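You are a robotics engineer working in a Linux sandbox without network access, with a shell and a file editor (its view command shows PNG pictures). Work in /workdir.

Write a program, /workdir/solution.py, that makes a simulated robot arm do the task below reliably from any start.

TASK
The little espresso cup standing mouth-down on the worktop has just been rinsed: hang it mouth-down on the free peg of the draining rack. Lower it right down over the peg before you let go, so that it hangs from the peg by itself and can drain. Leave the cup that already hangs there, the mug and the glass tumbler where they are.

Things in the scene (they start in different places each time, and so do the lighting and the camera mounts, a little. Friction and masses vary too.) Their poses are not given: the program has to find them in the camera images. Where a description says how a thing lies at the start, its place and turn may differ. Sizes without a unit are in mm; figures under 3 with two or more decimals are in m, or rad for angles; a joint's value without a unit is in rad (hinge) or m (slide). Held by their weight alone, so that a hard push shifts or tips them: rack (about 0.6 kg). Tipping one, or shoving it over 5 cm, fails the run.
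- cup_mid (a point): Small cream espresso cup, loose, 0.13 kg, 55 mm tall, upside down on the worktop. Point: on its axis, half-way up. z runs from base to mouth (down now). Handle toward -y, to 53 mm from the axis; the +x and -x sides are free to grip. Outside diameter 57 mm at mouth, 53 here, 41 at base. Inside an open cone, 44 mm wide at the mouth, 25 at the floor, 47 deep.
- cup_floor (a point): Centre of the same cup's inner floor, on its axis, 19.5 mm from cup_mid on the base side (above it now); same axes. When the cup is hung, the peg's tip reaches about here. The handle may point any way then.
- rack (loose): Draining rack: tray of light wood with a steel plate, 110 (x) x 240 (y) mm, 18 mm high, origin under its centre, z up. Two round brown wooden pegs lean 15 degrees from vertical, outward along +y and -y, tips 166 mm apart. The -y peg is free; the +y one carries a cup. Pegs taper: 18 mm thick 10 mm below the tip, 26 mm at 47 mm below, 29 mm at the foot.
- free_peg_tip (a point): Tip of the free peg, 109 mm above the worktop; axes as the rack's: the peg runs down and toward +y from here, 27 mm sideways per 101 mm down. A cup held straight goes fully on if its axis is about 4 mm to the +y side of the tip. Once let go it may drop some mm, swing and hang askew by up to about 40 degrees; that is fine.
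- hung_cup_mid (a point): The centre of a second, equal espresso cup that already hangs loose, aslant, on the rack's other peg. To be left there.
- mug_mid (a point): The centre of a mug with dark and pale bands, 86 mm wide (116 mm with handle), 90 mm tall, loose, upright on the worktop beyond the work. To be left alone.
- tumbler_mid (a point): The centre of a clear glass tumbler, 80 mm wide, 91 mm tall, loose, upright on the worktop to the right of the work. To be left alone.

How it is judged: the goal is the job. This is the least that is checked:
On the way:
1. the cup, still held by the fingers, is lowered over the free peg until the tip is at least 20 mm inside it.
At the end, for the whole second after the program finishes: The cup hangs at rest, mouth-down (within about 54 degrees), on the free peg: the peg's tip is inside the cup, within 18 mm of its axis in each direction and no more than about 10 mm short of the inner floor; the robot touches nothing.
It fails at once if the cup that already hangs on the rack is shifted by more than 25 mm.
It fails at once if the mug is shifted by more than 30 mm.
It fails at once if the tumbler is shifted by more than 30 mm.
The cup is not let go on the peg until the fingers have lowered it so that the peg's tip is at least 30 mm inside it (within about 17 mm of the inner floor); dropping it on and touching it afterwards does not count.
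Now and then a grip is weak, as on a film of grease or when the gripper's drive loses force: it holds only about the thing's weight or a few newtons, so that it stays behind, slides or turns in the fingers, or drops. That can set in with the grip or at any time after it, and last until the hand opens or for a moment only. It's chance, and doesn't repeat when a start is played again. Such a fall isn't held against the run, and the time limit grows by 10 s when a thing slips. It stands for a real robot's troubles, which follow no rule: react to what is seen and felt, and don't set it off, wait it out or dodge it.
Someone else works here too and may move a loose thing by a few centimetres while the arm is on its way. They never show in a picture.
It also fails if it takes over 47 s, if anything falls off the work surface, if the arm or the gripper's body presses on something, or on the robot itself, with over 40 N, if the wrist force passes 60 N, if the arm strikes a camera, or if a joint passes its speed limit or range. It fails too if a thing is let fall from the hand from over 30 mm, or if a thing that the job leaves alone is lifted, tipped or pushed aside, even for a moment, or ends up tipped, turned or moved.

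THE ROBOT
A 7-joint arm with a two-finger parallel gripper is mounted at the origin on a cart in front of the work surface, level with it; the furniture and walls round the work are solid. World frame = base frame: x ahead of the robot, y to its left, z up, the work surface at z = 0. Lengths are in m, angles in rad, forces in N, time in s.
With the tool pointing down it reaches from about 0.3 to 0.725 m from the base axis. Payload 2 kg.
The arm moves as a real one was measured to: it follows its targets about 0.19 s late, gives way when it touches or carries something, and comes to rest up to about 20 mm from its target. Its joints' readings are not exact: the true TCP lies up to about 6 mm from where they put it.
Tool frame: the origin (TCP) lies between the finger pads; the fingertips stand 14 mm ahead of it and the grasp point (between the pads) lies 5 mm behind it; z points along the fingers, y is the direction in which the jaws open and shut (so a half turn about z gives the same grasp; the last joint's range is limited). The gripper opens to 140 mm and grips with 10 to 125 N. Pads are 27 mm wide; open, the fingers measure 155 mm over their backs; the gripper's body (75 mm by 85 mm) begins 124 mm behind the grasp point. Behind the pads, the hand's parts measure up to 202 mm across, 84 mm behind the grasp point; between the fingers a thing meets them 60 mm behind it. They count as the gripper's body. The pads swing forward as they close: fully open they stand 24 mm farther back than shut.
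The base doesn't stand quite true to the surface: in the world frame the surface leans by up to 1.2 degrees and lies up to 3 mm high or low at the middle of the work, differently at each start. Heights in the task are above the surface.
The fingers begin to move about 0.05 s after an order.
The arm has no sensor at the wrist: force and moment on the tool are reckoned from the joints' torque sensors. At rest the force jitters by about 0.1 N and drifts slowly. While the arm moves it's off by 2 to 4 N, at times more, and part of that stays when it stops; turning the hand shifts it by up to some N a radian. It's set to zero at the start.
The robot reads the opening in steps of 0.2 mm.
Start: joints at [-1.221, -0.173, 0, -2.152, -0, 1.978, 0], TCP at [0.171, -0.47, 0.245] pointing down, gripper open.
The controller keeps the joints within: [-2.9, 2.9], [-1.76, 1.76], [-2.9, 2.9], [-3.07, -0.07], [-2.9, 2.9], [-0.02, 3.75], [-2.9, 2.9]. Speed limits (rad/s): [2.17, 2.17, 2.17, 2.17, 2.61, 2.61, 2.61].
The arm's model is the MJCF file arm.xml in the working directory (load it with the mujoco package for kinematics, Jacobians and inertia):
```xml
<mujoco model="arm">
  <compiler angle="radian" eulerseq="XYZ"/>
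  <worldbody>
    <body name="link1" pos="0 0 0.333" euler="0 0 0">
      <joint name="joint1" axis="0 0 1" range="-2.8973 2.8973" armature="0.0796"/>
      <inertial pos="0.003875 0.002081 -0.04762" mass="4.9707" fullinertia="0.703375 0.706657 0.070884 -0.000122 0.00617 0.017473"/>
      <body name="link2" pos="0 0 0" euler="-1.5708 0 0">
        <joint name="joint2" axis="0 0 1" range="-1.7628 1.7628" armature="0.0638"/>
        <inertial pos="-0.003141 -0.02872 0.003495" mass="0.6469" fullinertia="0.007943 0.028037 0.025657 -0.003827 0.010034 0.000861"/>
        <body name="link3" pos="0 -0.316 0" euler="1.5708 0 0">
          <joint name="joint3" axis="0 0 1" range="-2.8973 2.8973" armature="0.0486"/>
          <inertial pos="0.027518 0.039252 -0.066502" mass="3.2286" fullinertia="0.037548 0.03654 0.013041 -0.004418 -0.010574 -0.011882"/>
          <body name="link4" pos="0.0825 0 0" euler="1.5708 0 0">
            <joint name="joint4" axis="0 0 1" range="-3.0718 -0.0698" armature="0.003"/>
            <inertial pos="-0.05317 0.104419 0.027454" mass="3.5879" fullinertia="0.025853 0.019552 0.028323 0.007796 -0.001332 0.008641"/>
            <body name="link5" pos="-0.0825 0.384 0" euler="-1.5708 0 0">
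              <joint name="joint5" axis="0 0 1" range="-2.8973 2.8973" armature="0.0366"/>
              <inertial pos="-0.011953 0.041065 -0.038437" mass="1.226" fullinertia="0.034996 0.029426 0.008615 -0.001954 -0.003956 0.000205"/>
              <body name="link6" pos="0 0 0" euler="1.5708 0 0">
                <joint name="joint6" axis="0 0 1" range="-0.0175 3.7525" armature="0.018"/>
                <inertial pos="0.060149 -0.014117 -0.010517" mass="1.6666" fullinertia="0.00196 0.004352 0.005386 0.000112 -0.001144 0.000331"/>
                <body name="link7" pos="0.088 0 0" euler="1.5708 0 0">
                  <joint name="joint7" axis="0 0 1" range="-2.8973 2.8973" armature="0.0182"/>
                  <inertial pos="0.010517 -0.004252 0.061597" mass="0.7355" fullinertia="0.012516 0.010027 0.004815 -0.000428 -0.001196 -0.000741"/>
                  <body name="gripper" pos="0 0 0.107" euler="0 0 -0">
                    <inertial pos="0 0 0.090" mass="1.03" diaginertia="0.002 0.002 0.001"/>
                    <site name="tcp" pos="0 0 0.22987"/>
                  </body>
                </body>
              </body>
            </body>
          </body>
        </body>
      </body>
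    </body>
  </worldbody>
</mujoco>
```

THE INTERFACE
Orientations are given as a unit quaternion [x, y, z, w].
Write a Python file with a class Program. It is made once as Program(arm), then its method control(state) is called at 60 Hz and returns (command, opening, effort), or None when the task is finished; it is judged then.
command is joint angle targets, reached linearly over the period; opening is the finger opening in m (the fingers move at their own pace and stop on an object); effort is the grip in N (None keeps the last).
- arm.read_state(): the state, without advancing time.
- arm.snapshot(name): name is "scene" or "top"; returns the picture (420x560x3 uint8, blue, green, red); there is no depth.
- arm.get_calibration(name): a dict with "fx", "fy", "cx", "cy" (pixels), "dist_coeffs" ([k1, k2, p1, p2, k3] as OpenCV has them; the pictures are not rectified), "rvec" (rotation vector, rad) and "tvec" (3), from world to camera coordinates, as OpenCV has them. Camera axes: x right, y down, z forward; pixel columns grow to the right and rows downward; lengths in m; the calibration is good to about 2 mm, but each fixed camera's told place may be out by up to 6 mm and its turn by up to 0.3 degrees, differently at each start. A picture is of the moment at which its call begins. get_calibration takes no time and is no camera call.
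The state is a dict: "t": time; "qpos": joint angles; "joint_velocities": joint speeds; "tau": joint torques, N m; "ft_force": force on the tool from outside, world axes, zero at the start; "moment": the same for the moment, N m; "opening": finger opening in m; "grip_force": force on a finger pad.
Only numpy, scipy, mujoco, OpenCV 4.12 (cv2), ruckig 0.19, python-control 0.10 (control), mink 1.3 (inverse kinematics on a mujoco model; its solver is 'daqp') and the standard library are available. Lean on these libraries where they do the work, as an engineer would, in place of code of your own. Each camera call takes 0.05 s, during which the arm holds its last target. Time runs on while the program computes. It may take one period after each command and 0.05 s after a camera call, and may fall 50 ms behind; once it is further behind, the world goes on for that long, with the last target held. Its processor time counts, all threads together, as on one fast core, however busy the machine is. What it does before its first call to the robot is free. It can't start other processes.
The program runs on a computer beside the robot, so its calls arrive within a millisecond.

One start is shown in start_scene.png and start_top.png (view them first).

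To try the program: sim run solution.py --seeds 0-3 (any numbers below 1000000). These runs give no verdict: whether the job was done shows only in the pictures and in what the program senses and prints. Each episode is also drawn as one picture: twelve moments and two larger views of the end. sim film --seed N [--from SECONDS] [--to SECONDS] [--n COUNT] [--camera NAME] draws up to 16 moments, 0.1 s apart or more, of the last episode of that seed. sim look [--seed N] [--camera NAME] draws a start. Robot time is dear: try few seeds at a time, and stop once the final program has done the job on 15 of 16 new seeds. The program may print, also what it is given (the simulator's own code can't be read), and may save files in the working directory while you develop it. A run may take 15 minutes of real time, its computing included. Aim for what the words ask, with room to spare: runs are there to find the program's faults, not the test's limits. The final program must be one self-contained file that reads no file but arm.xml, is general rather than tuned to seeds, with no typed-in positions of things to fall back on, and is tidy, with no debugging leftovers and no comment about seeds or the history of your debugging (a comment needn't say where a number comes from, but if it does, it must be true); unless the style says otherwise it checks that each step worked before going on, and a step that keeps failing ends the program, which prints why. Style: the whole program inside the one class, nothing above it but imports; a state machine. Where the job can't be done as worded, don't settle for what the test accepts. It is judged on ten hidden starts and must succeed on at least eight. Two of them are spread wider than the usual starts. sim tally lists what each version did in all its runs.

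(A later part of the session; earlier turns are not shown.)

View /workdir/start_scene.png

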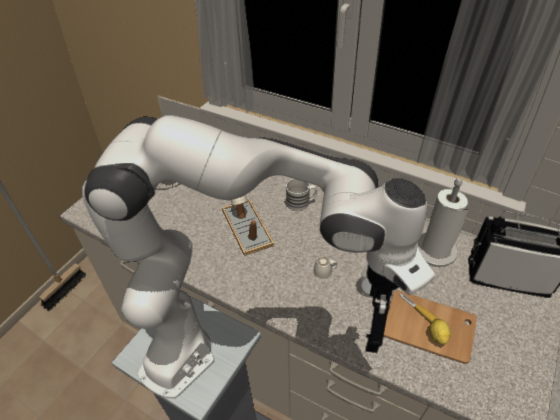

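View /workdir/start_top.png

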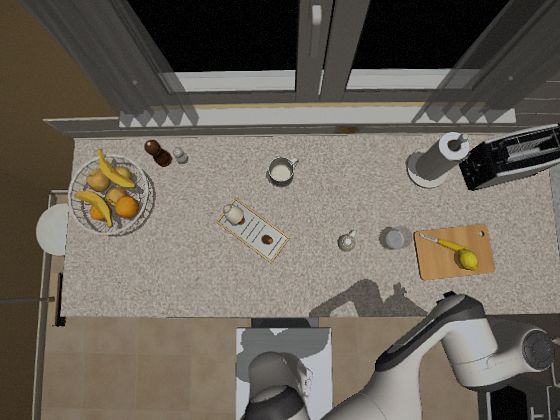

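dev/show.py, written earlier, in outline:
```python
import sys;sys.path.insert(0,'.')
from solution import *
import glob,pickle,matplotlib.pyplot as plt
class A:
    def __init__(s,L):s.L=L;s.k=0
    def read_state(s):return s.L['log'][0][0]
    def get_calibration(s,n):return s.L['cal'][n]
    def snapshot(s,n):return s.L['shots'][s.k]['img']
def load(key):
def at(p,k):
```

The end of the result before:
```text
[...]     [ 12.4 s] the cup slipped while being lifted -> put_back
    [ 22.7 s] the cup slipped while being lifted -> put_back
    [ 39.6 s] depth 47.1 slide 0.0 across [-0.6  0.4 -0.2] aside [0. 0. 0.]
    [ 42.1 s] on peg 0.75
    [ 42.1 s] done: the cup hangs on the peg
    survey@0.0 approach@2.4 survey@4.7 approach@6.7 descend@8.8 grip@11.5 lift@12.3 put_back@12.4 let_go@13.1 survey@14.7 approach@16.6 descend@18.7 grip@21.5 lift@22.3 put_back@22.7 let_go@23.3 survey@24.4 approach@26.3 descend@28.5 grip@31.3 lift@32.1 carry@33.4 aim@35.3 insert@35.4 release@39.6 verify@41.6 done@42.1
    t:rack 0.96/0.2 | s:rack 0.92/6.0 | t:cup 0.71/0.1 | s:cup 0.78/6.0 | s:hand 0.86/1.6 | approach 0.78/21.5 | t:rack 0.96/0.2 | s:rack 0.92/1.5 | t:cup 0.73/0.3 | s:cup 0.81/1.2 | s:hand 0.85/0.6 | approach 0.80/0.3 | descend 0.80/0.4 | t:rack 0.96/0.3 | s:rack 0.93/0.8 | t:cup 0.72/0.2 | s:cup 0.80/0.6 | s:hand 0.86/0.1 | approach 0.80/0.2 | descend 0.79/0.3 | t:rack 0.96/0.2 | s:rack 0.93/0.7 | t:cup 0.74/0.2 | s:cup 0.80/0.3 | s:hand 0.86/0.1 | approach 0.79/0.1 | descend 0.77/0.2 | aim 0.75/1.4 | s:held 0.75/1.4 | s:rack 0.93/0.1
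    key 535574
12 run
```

```bash
cd /workdir; python dev/show.py 535574 532597 548564 567196; cat > dev/t10.py <<'E'
import sys;sys.path.insert(0,'dev')
from show import *
import os
p,L=load('535574')
for st,q,n in L['log']:
    if 11.8<st['t']<13.2 or 22.1<st['t']<23.3:
        if round(st['t']*60)%3==0:print(f"{st['t']:.2f} {n} {1e3*st['opening']:.1f} {st['grip_force']:.1f}",st['ft_force'].round(1),(1e3*p.tool_pose(st['qpos'])[0]).round(1))
for f in sorted(glob.glob('runs/*.pkl')):
    p,L=load(os.path.basename(f)[:-4]);o=[l[0]['opening']*1e3 for l in L['log'] if l[2] in('lift','carry','aim')]
    k=[k for k,s in enumerate(L['shots']) if s['state']=='aim'][-1];s,v=at(p,k);held=p.estimate('held');pos,turn=p.held_cup_pose()
    m=p.match_cup(v,pos,turn,5,p.hand_poses());f_=p.match_fingers(v);tcp=p.tool_pose(p.sensed['qpos'])[0]+p.estimate('hand')
    off=lambda m,c:(1e3*(v.turn@(v.eye+m.ray*((c-v.eye)@m.ray)-c))[:2]).round(1)
    print(f[5:11],np.round([o[0],min(o),o[-1]],1),(1e3*held).round(1),'cup',off(m,pos+m.lever),'fing',off(f_,tcp+f_.lever),round(f_.score,2),np.degrees(p.hang.lean).round(),p.sensed['qpos'].round(1))
E
python dev/t10.py
```

View /workdir/pics/p.png

View /workdir/pics/z.png

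```text
11.85 grip 62.6 0.0 [-1.6  2.7  1.4] [ 658.6 -280.1   31.9]
11.90 grip 58.7 0.0 [-1.6  2.7  1.3] [ 658.6 -280.1   31.9]
11.95 grip 54.7 10.8 [-1.8  3.2  4.7] [ 658.6 -280.2   31.9]
12.00 grip 52.2 48.6 [-2.   2.9  3.5] [ 658.8 -280.3   32.4]
12.05 grip 52.0 49.7 [-1.4  2.5  3.2] [ 658.8 -280.3   32.5]
12.10 grip 52.0 49.7 [-1.5  2.7  3.2] [ 658.8 -280.3   32.5]
12.15 grip 52.0 49.7 [-1.6  2.7  3. ] [ 658.8 -280.3   32.5]
12.20 grip 52.0 49.7 [-1.6  2.6  3. ] [ 658.8 -280.3   32.5]
12.25 grip 52.0 49.4 [-2.   2.7  5. ] [ 658.8 -280.3   32.6]
12.30 lift 52.0 48.9 [-2.1  2.7  4.6] [ 658.9 -280.3   32.7]
12.35 lift 53.6 23.6 [-1.5  2.7  3.8] [ 658.9 -280.3   32.8]
12.40 put_back 53.8 21.4 [-1.4  2.7  3.3] [ 658.9 -280.3   32.7]
12.45 put_back 53.8 21.1 [-1.4  2.7  2.6] [ 658.9 -280.3   32.8]
12.50 put_back 53.8 20.9 [-1.3  2.6  3. ] [ 658.9 -280.3   32.8]
12.55 put_back 53.8 20.9 [-1.2  2.6  3.1] [ 658.9 -280.3   32.8]
12.60 put_back 53.8 20.9 [-1.3  2.7  3.1] [ 658.9 -280.3   32.7]
12.65 put_back 53.8 20.9 [-1.1  2.6  3. ] [ 658.9 -280.3   32.8]
12.70 put_back 53.8 20.9 [-1.3  2.7  3.1] [ 658.9 -280.3   32.7]
12.75 put_back 53.8 20.9 [-1.3  2.7  3.1] [ 658.9 -280.3   32.8]
12.80 put_back 53.8 20.9 [-1.2  2.7  3. ] [ 658.9 -280.3   32.7]
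12.85 put_back 53.8 20.9 [-1.2  2.7  3.1] [ 658.9 -280.3   32.8]
12.90 put_back 53.8 20.9 [-1.3  2.7  3.1] [ 658.9 -280.3   32.8]
12.95 put_back 53.8 20.9 [-1.2  2.7  3. ] [ 658.9 -280.3   32.8]
13.00 put_back 53.8 20.9 [-1.3  2.6  3.1] [ 658.9 -280.3   32.8]
13.05 put_back 53.8 20.9 [-1.3  2.7  3. ] [ 658.9 -280.3   32.7]
13.10 let_go 53.8 20.9 [-1.4  2.7  3.1] [ 658.9 -280.3   32.8]
13.15 let_go 54.7 10.5 [-1.4  2.7  1.9] [ 658.9 -280.3   32.8]
22.15 grip 52.7 39.3 [-2.1  3.   4.6] [ 659.5 -280.1   33.1]
22.20 grip 55.0 6.8 [-1.   2.9  2.2] [ 659.5 -280.1   33.1]
22.25 grip 55.4 3.9 [-1.3  3.2  1.5] [ 659.5 -280.1   33.1]
22.30 lift 55.4 3.6 [-1.3  3.2  1.4] [ 659.5 -280.1   33.1]
22.35 lift 55.4 3.5 [-1.3  3.2  1.4] [ 659.5 -280.1   33.1]
22.40 lift 55.4 3.5 [-1.4  3.3  1.5] [ 659.5 -280.1   33.1]
22.45 lift 55.4 3.5 [-1.5  3.4  0.8] [ 659.5 -280.1   33.2]
22.50 lift 55.4 2.6 [-1.5  3.1 -0.1] [ 659.8 -280.2   34.1]
22.55 lift 55.4 0.9 [-1.7  3.6 -1.3] [ 659.9 -280.3   36.5]
22.60 lift 54.3 1.7 [-1.9  2.6 -2. ] [ 659.7 -280.2   41. ]
22.65 lift 52.4 2.9 [-2.4  2.8 -2.3] [ 659.5 -280.1   48. ]
22.70 lift 47.8 3.5 [-2.7  3.2 -0.6] [ 659.7 -280.2   57.3]
22.75 put_back 41.3 3.5 [-1.9  2.6  4.6] [ 660.  -280.3   66.1]
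22.80 put_back 37.4 3.5 [-1.8  2.1  4.8] [ 660.6 -280.6   70.8]
22.85 put_back 35.3 3.5 [-3.1  2.1  2.9] [ 661.4 -280.9   73. ]
22.90 put_back 33.5 3.5 [-2.4  3.   3. ] [ 661.8 -281.1   74.3]
22.95 put_back 33.0 3.7 [-2.4  2.7  3.2] [ 662.  -281.1   74.7]
23.00 put_back 33.0 4.3 [-2.3  2.9  3.1] [ 661.9 -281.1   74.6]
23.05 put_back 33.0 4.3 [-2.1  2.8  3.3] [ 661.9 -281.1   74.6]
23.10 put_back 33.0 4.5 [-1.9  2.7  3.5] [ 661.8 -281.1   74.5]
23.15 put_back 33.0 5.1 [-2.1  2.9  4.2] [ 661.7 -281.    74.4]
23.20 put_back 33.3 3.8 [-1.9  2.8  3.2] [ 661.8 -281.    74.5]
23.25 put_back 33.5 3.6 [-1.9  3.   2.7] [ 661.7 -281.    74.4]
524725 [51.3 51.3 51.3] [-0.2  0.  28.2] cup [2.  3.3] fing [1.7 2.6] 0.75 15.0 [-0.  -0.4  0.  -2.6  0.3  2.3 -1. ]
531020 [51.5 51.5 51.5] [-0.2  0.  28.2] cup [0.9 1.6] fing [ 1.3 -0.7] 0.84 15.0 [ 0.5 -0.5 -0.  -2.7 -0.1  2.5 -0. ]
532597 [51.5 51.5 51.5] [ 0.   0.  28.3] cup [1.4 1.6] fing [ 0.3 -0.3] 0.8 15.0 [ 0.6 -0.1  0.  -2.3 -0.3  2.3  0.4]
533641 [51.7 51.7 51.7] [-0.4  0.  28.3] cup [0.6 1.5] fing [0.9 3.7] 0.75 15.0 [ 0.3 -0.6 -0.  -2.8  0.2  2.4 -0.8]
535574 [52.  47.8 52. ] [-0.3  0.  28.2] cup [-1.  1.] fing [-0.1  3.9] 0.79 15.0 [ 0.8 -0.1  0.  -2.3 -0.3  2.2  0.5]
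539589 [51.7 51.7 51.7] [-0.4  0.  28.2] cup [-1.7  0.6] fing [-1.   1.8] 0.84 15.0 [ 0.2 -0.1  0.  -2.3  0.3  2.2 -1. ]
540748 [51.3 51.3 51.3] [-0.5  0.  28.3] cup [-1.2  1.5] fing [0.1 7. ] 0.8 15.0 [ 1.4  0.5 -0.7 -1.6  0.1  1.8 -0.5]
541531 [52.4 52.4 52.4] [-0.2  0.  28.2] cup [ 0.  -0.6] fing [3.7 4.8] 0.83 15.0 [ 1.4  0.2 -0.7 -1.9 -0.1  2.1 -0.4]
548346 [51.5 51.5 51.5] [-0.3  0.  28.3] cup [-4.  -2.6] fing [-0.7 -8.1] 0.78 6.0 [ 0.8  0.9 -0.7 -0.9  0.6  1.6  0.2]
548564 [51.5 51.5 51.5] [-0.   0.  28.3] cup [-4.7  5.2] fing [-0.6  9.4] 0.75 15.0 [ 1.   0.5 -0.5 -1.5 -0.   1.9 -0.4]
559974 [51.3 51.3 51.3] [-0.3  0.  28.3] cup [-1.2  1.8] fing [0.7 0.3] 0.84 6.0 [ 0.7  0.7 -0.7 -1.2  0.5  1.7  0.2]
567196 [52.4 52.4 52.4] [-0.1  0.  28.3] cup [-5.7 -3.1] fing [1.3 5.8] 0.73 15.0 [ 1.   0.4 -0.5 -1.7 -0.1  1.9 -0.5]
```

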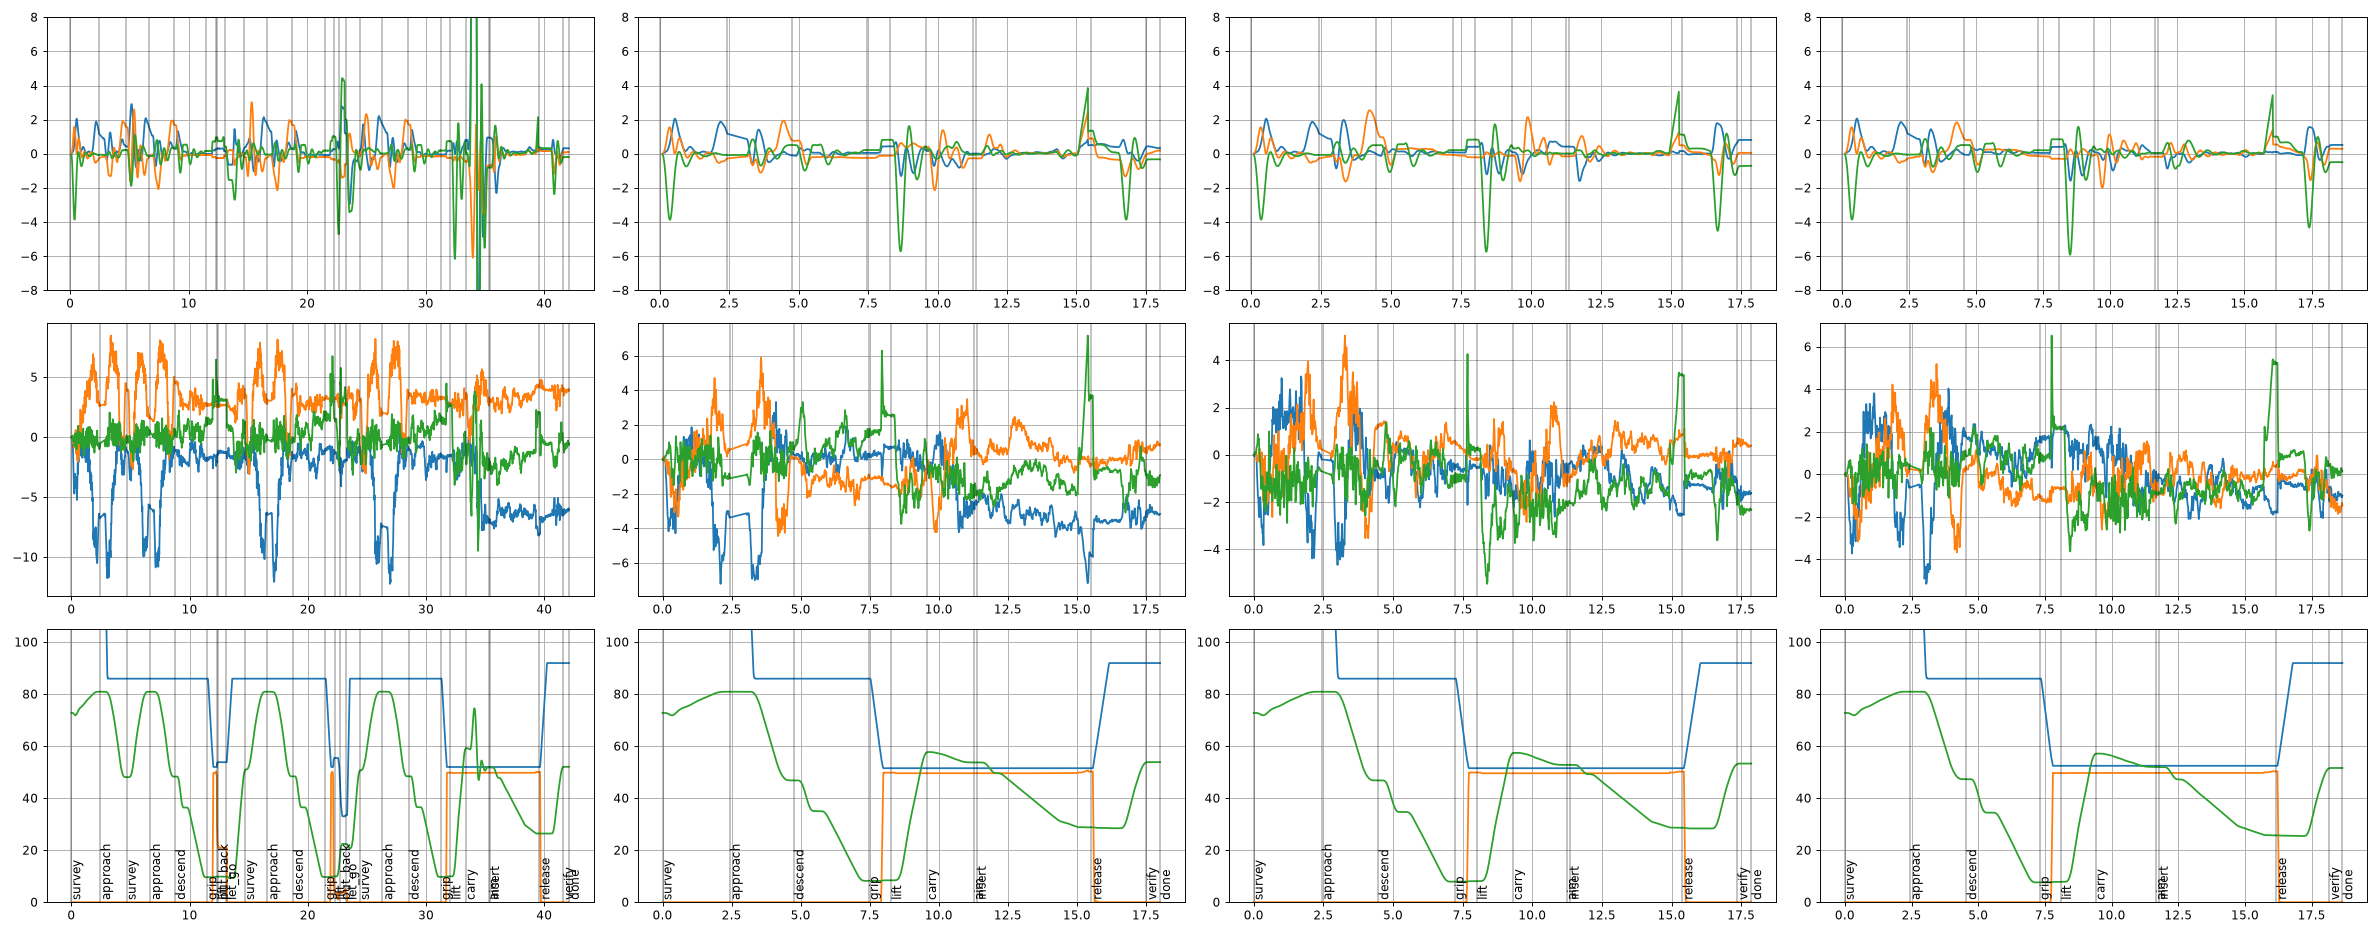

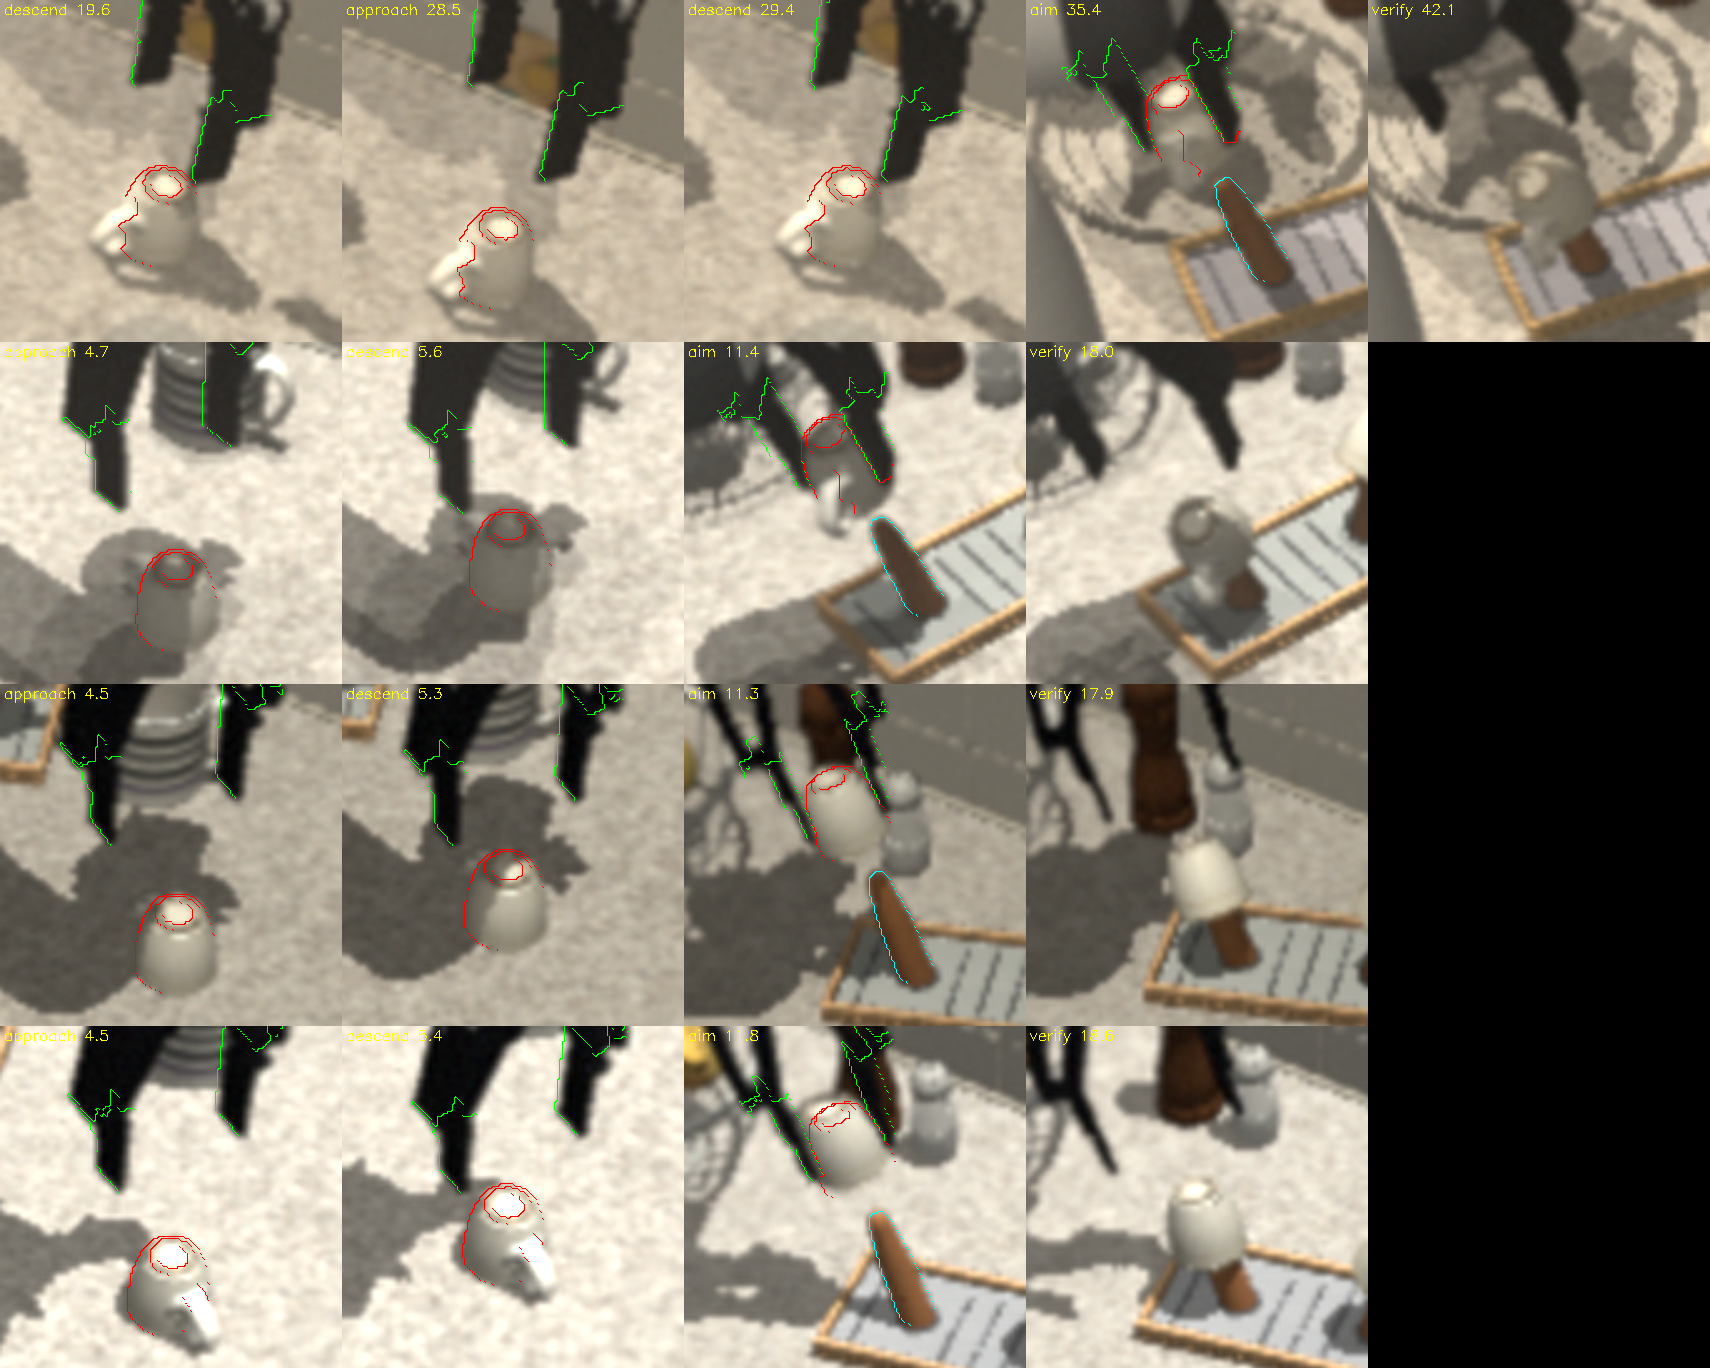

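```bash
cd /workdir; cat > dev/t11.py <<'E'
import sys;sys.path.insert(0,'dev')
from show import *
import os
p,L=load('535574');l=[x for x in L['log'] if x[2]=='carry'];t=np.array([x[0]['t'] for x in l]);q=np.array([x[1] for x in l])
f,a=plt.subplots(5,4,figsize=(22,15));a=a.ravel();a[0].plot(t,q);a[1].plot(t[1:],np.diff(q,axis=0)*60);a[2].plot(t,[p.tool_pose(x)[0] for x in q]);a[3].plot(np.diff(t))
R=[];S=[]
for f in sorted(glob.glob('runs/*.pkl')):
    p,L=load(os.path.basename(f)[:-4]);l=[x for x in L['log'] if x[2]=='insert'];T=[];Js=[]
    for st,_,_ in l:
        p.tool_pose(st['qpos']);mujoco.mj_comPos(p.model,p.data);J=np.zeros((6,7));mujoco.mj_jacSite(p.model,p.data,J[:3],J[3:],0)
        T.append(np.r_[st['ft_force'],st['moment']])
    T=np.array(T);T=np.array([T[max(0,i-5):i+1].mean(0) for i in range(len(T))]);T-=T[60:100].mean(0);S.append((T,J))
    print(f[5:11],T[50:-70].std(0).round(3),(T[50:-70]@J).std(0).round(2),T[-5].round(2));R.append(T[50:-70]@J)
sd=np.vstack(R).std(0);print(sd)
for k,(T,J) in enumerate(S[:8]):
    a[4+2*k].plot(T[:,:3]);G=np.linalg.pinv(J[:3].T/sd[:,None])/sd;a[5+2*k].plot(T@J@G.T)
    for x in a[4+2*k:6+2*k]:x.set_ylim(-4,6);x.grid()
plt.tight_layout();plt.savefig('pics/p.png',dpi=80)
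E
python dev/t11.py
```

View /workdir/pics/p.png

```text
524725 [0.303 0.452 0.557 0.128 0.041 0.063] [0.23 0.29 0.22 0.34 0.08 0.14 0.07] [-2.76 -0.97  6.01 -0.02  0.52  0.12]
531020 [0.655 0.34  0.299 0.018 0.037 0.056] [0.13 0.23 0.11 0.42 0.07 0.21 0.06] [-2.03 -0.66  3.72 -0.15  0.36 -0.04]
532597 [0.416 0.61  0.48  0.079 0.049 0.033] [0.3  0.38 0.31 0.48 0.05 0.31 0.02] [-3.58 -1.59  6.55 -0.32  0.52 -0.14]
533641 [0.351 0.328 0.402 0.089 0.074 0.041] [0.15 0.2  0.1  0.28 0.05 0.17 0.05] [-2.24 -1.72  5.93 -0.15  0.37  0.03]
535574 [0.287 0.476 0.505 0.088 0.037 0.047] [0.25 0.29 0.25 0.29 0.09 0.18 0.04] [-1.91  1.03  4.1   0.08  0.28 -0.02]
539589 [0.4   0.353 0.55  0.042 0.053 0.038] [0.19 0.37 0.2  0.41 0.05 0.19 0.05] [-1.64 -1.93  6.33 -0.05  0.58  0.2 ]
540748 [0.504 0.447 0.69  0.137 0.047 0.088] [0.4  0.4  0.46 0.32 0.07 0.13 0.07] [-1.14  0.6   5.65 -0.68  0.29 -0.08]
541531 [0.253 0.641 0.329 0.016 0.048 0.101] [0.2  0.25 0.19 0.36 0.16 0.16 0.1 ] [-1.43 -0.25  5.98 -0.42  0.13 -0.07]
548346 [0.278 0.5   0.633 0.034 0.041 0.035] [0.32 0.46 0.23 0.32 0.17 0.09 0.04] [ 0.5  -0.52  5.13 -0.21  0.39 -0.05]
548564 [0.711 0.379 0.447 0.017 0.039 0.04 ] [0.32 0.3  0.36 0.34 0.15 0.18 0.04] [-2.04  0.5   4.91 -0.19  0.26 -0.1 ]
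559974 [0.322 0.734 0.16  0.087 0.043 0.111] [0.61 0.22 0.58 0.29 0.25 0.15 0.12] [-0.83 -0.56  5.15 -0.    0.32  0.02]
567196 [0.624 0.581 0.281 0.062 0.089 0.12 ] [0.32 0.13 0.34 0.19 0.18 0.11 0.13] [-0.44  0.31  5.78 -0.23  0.51 -0.01]
[0.39460045 0.3747224  0.39593975 0.42113242 0.15715418 0.2128702
 0.08988424]
```

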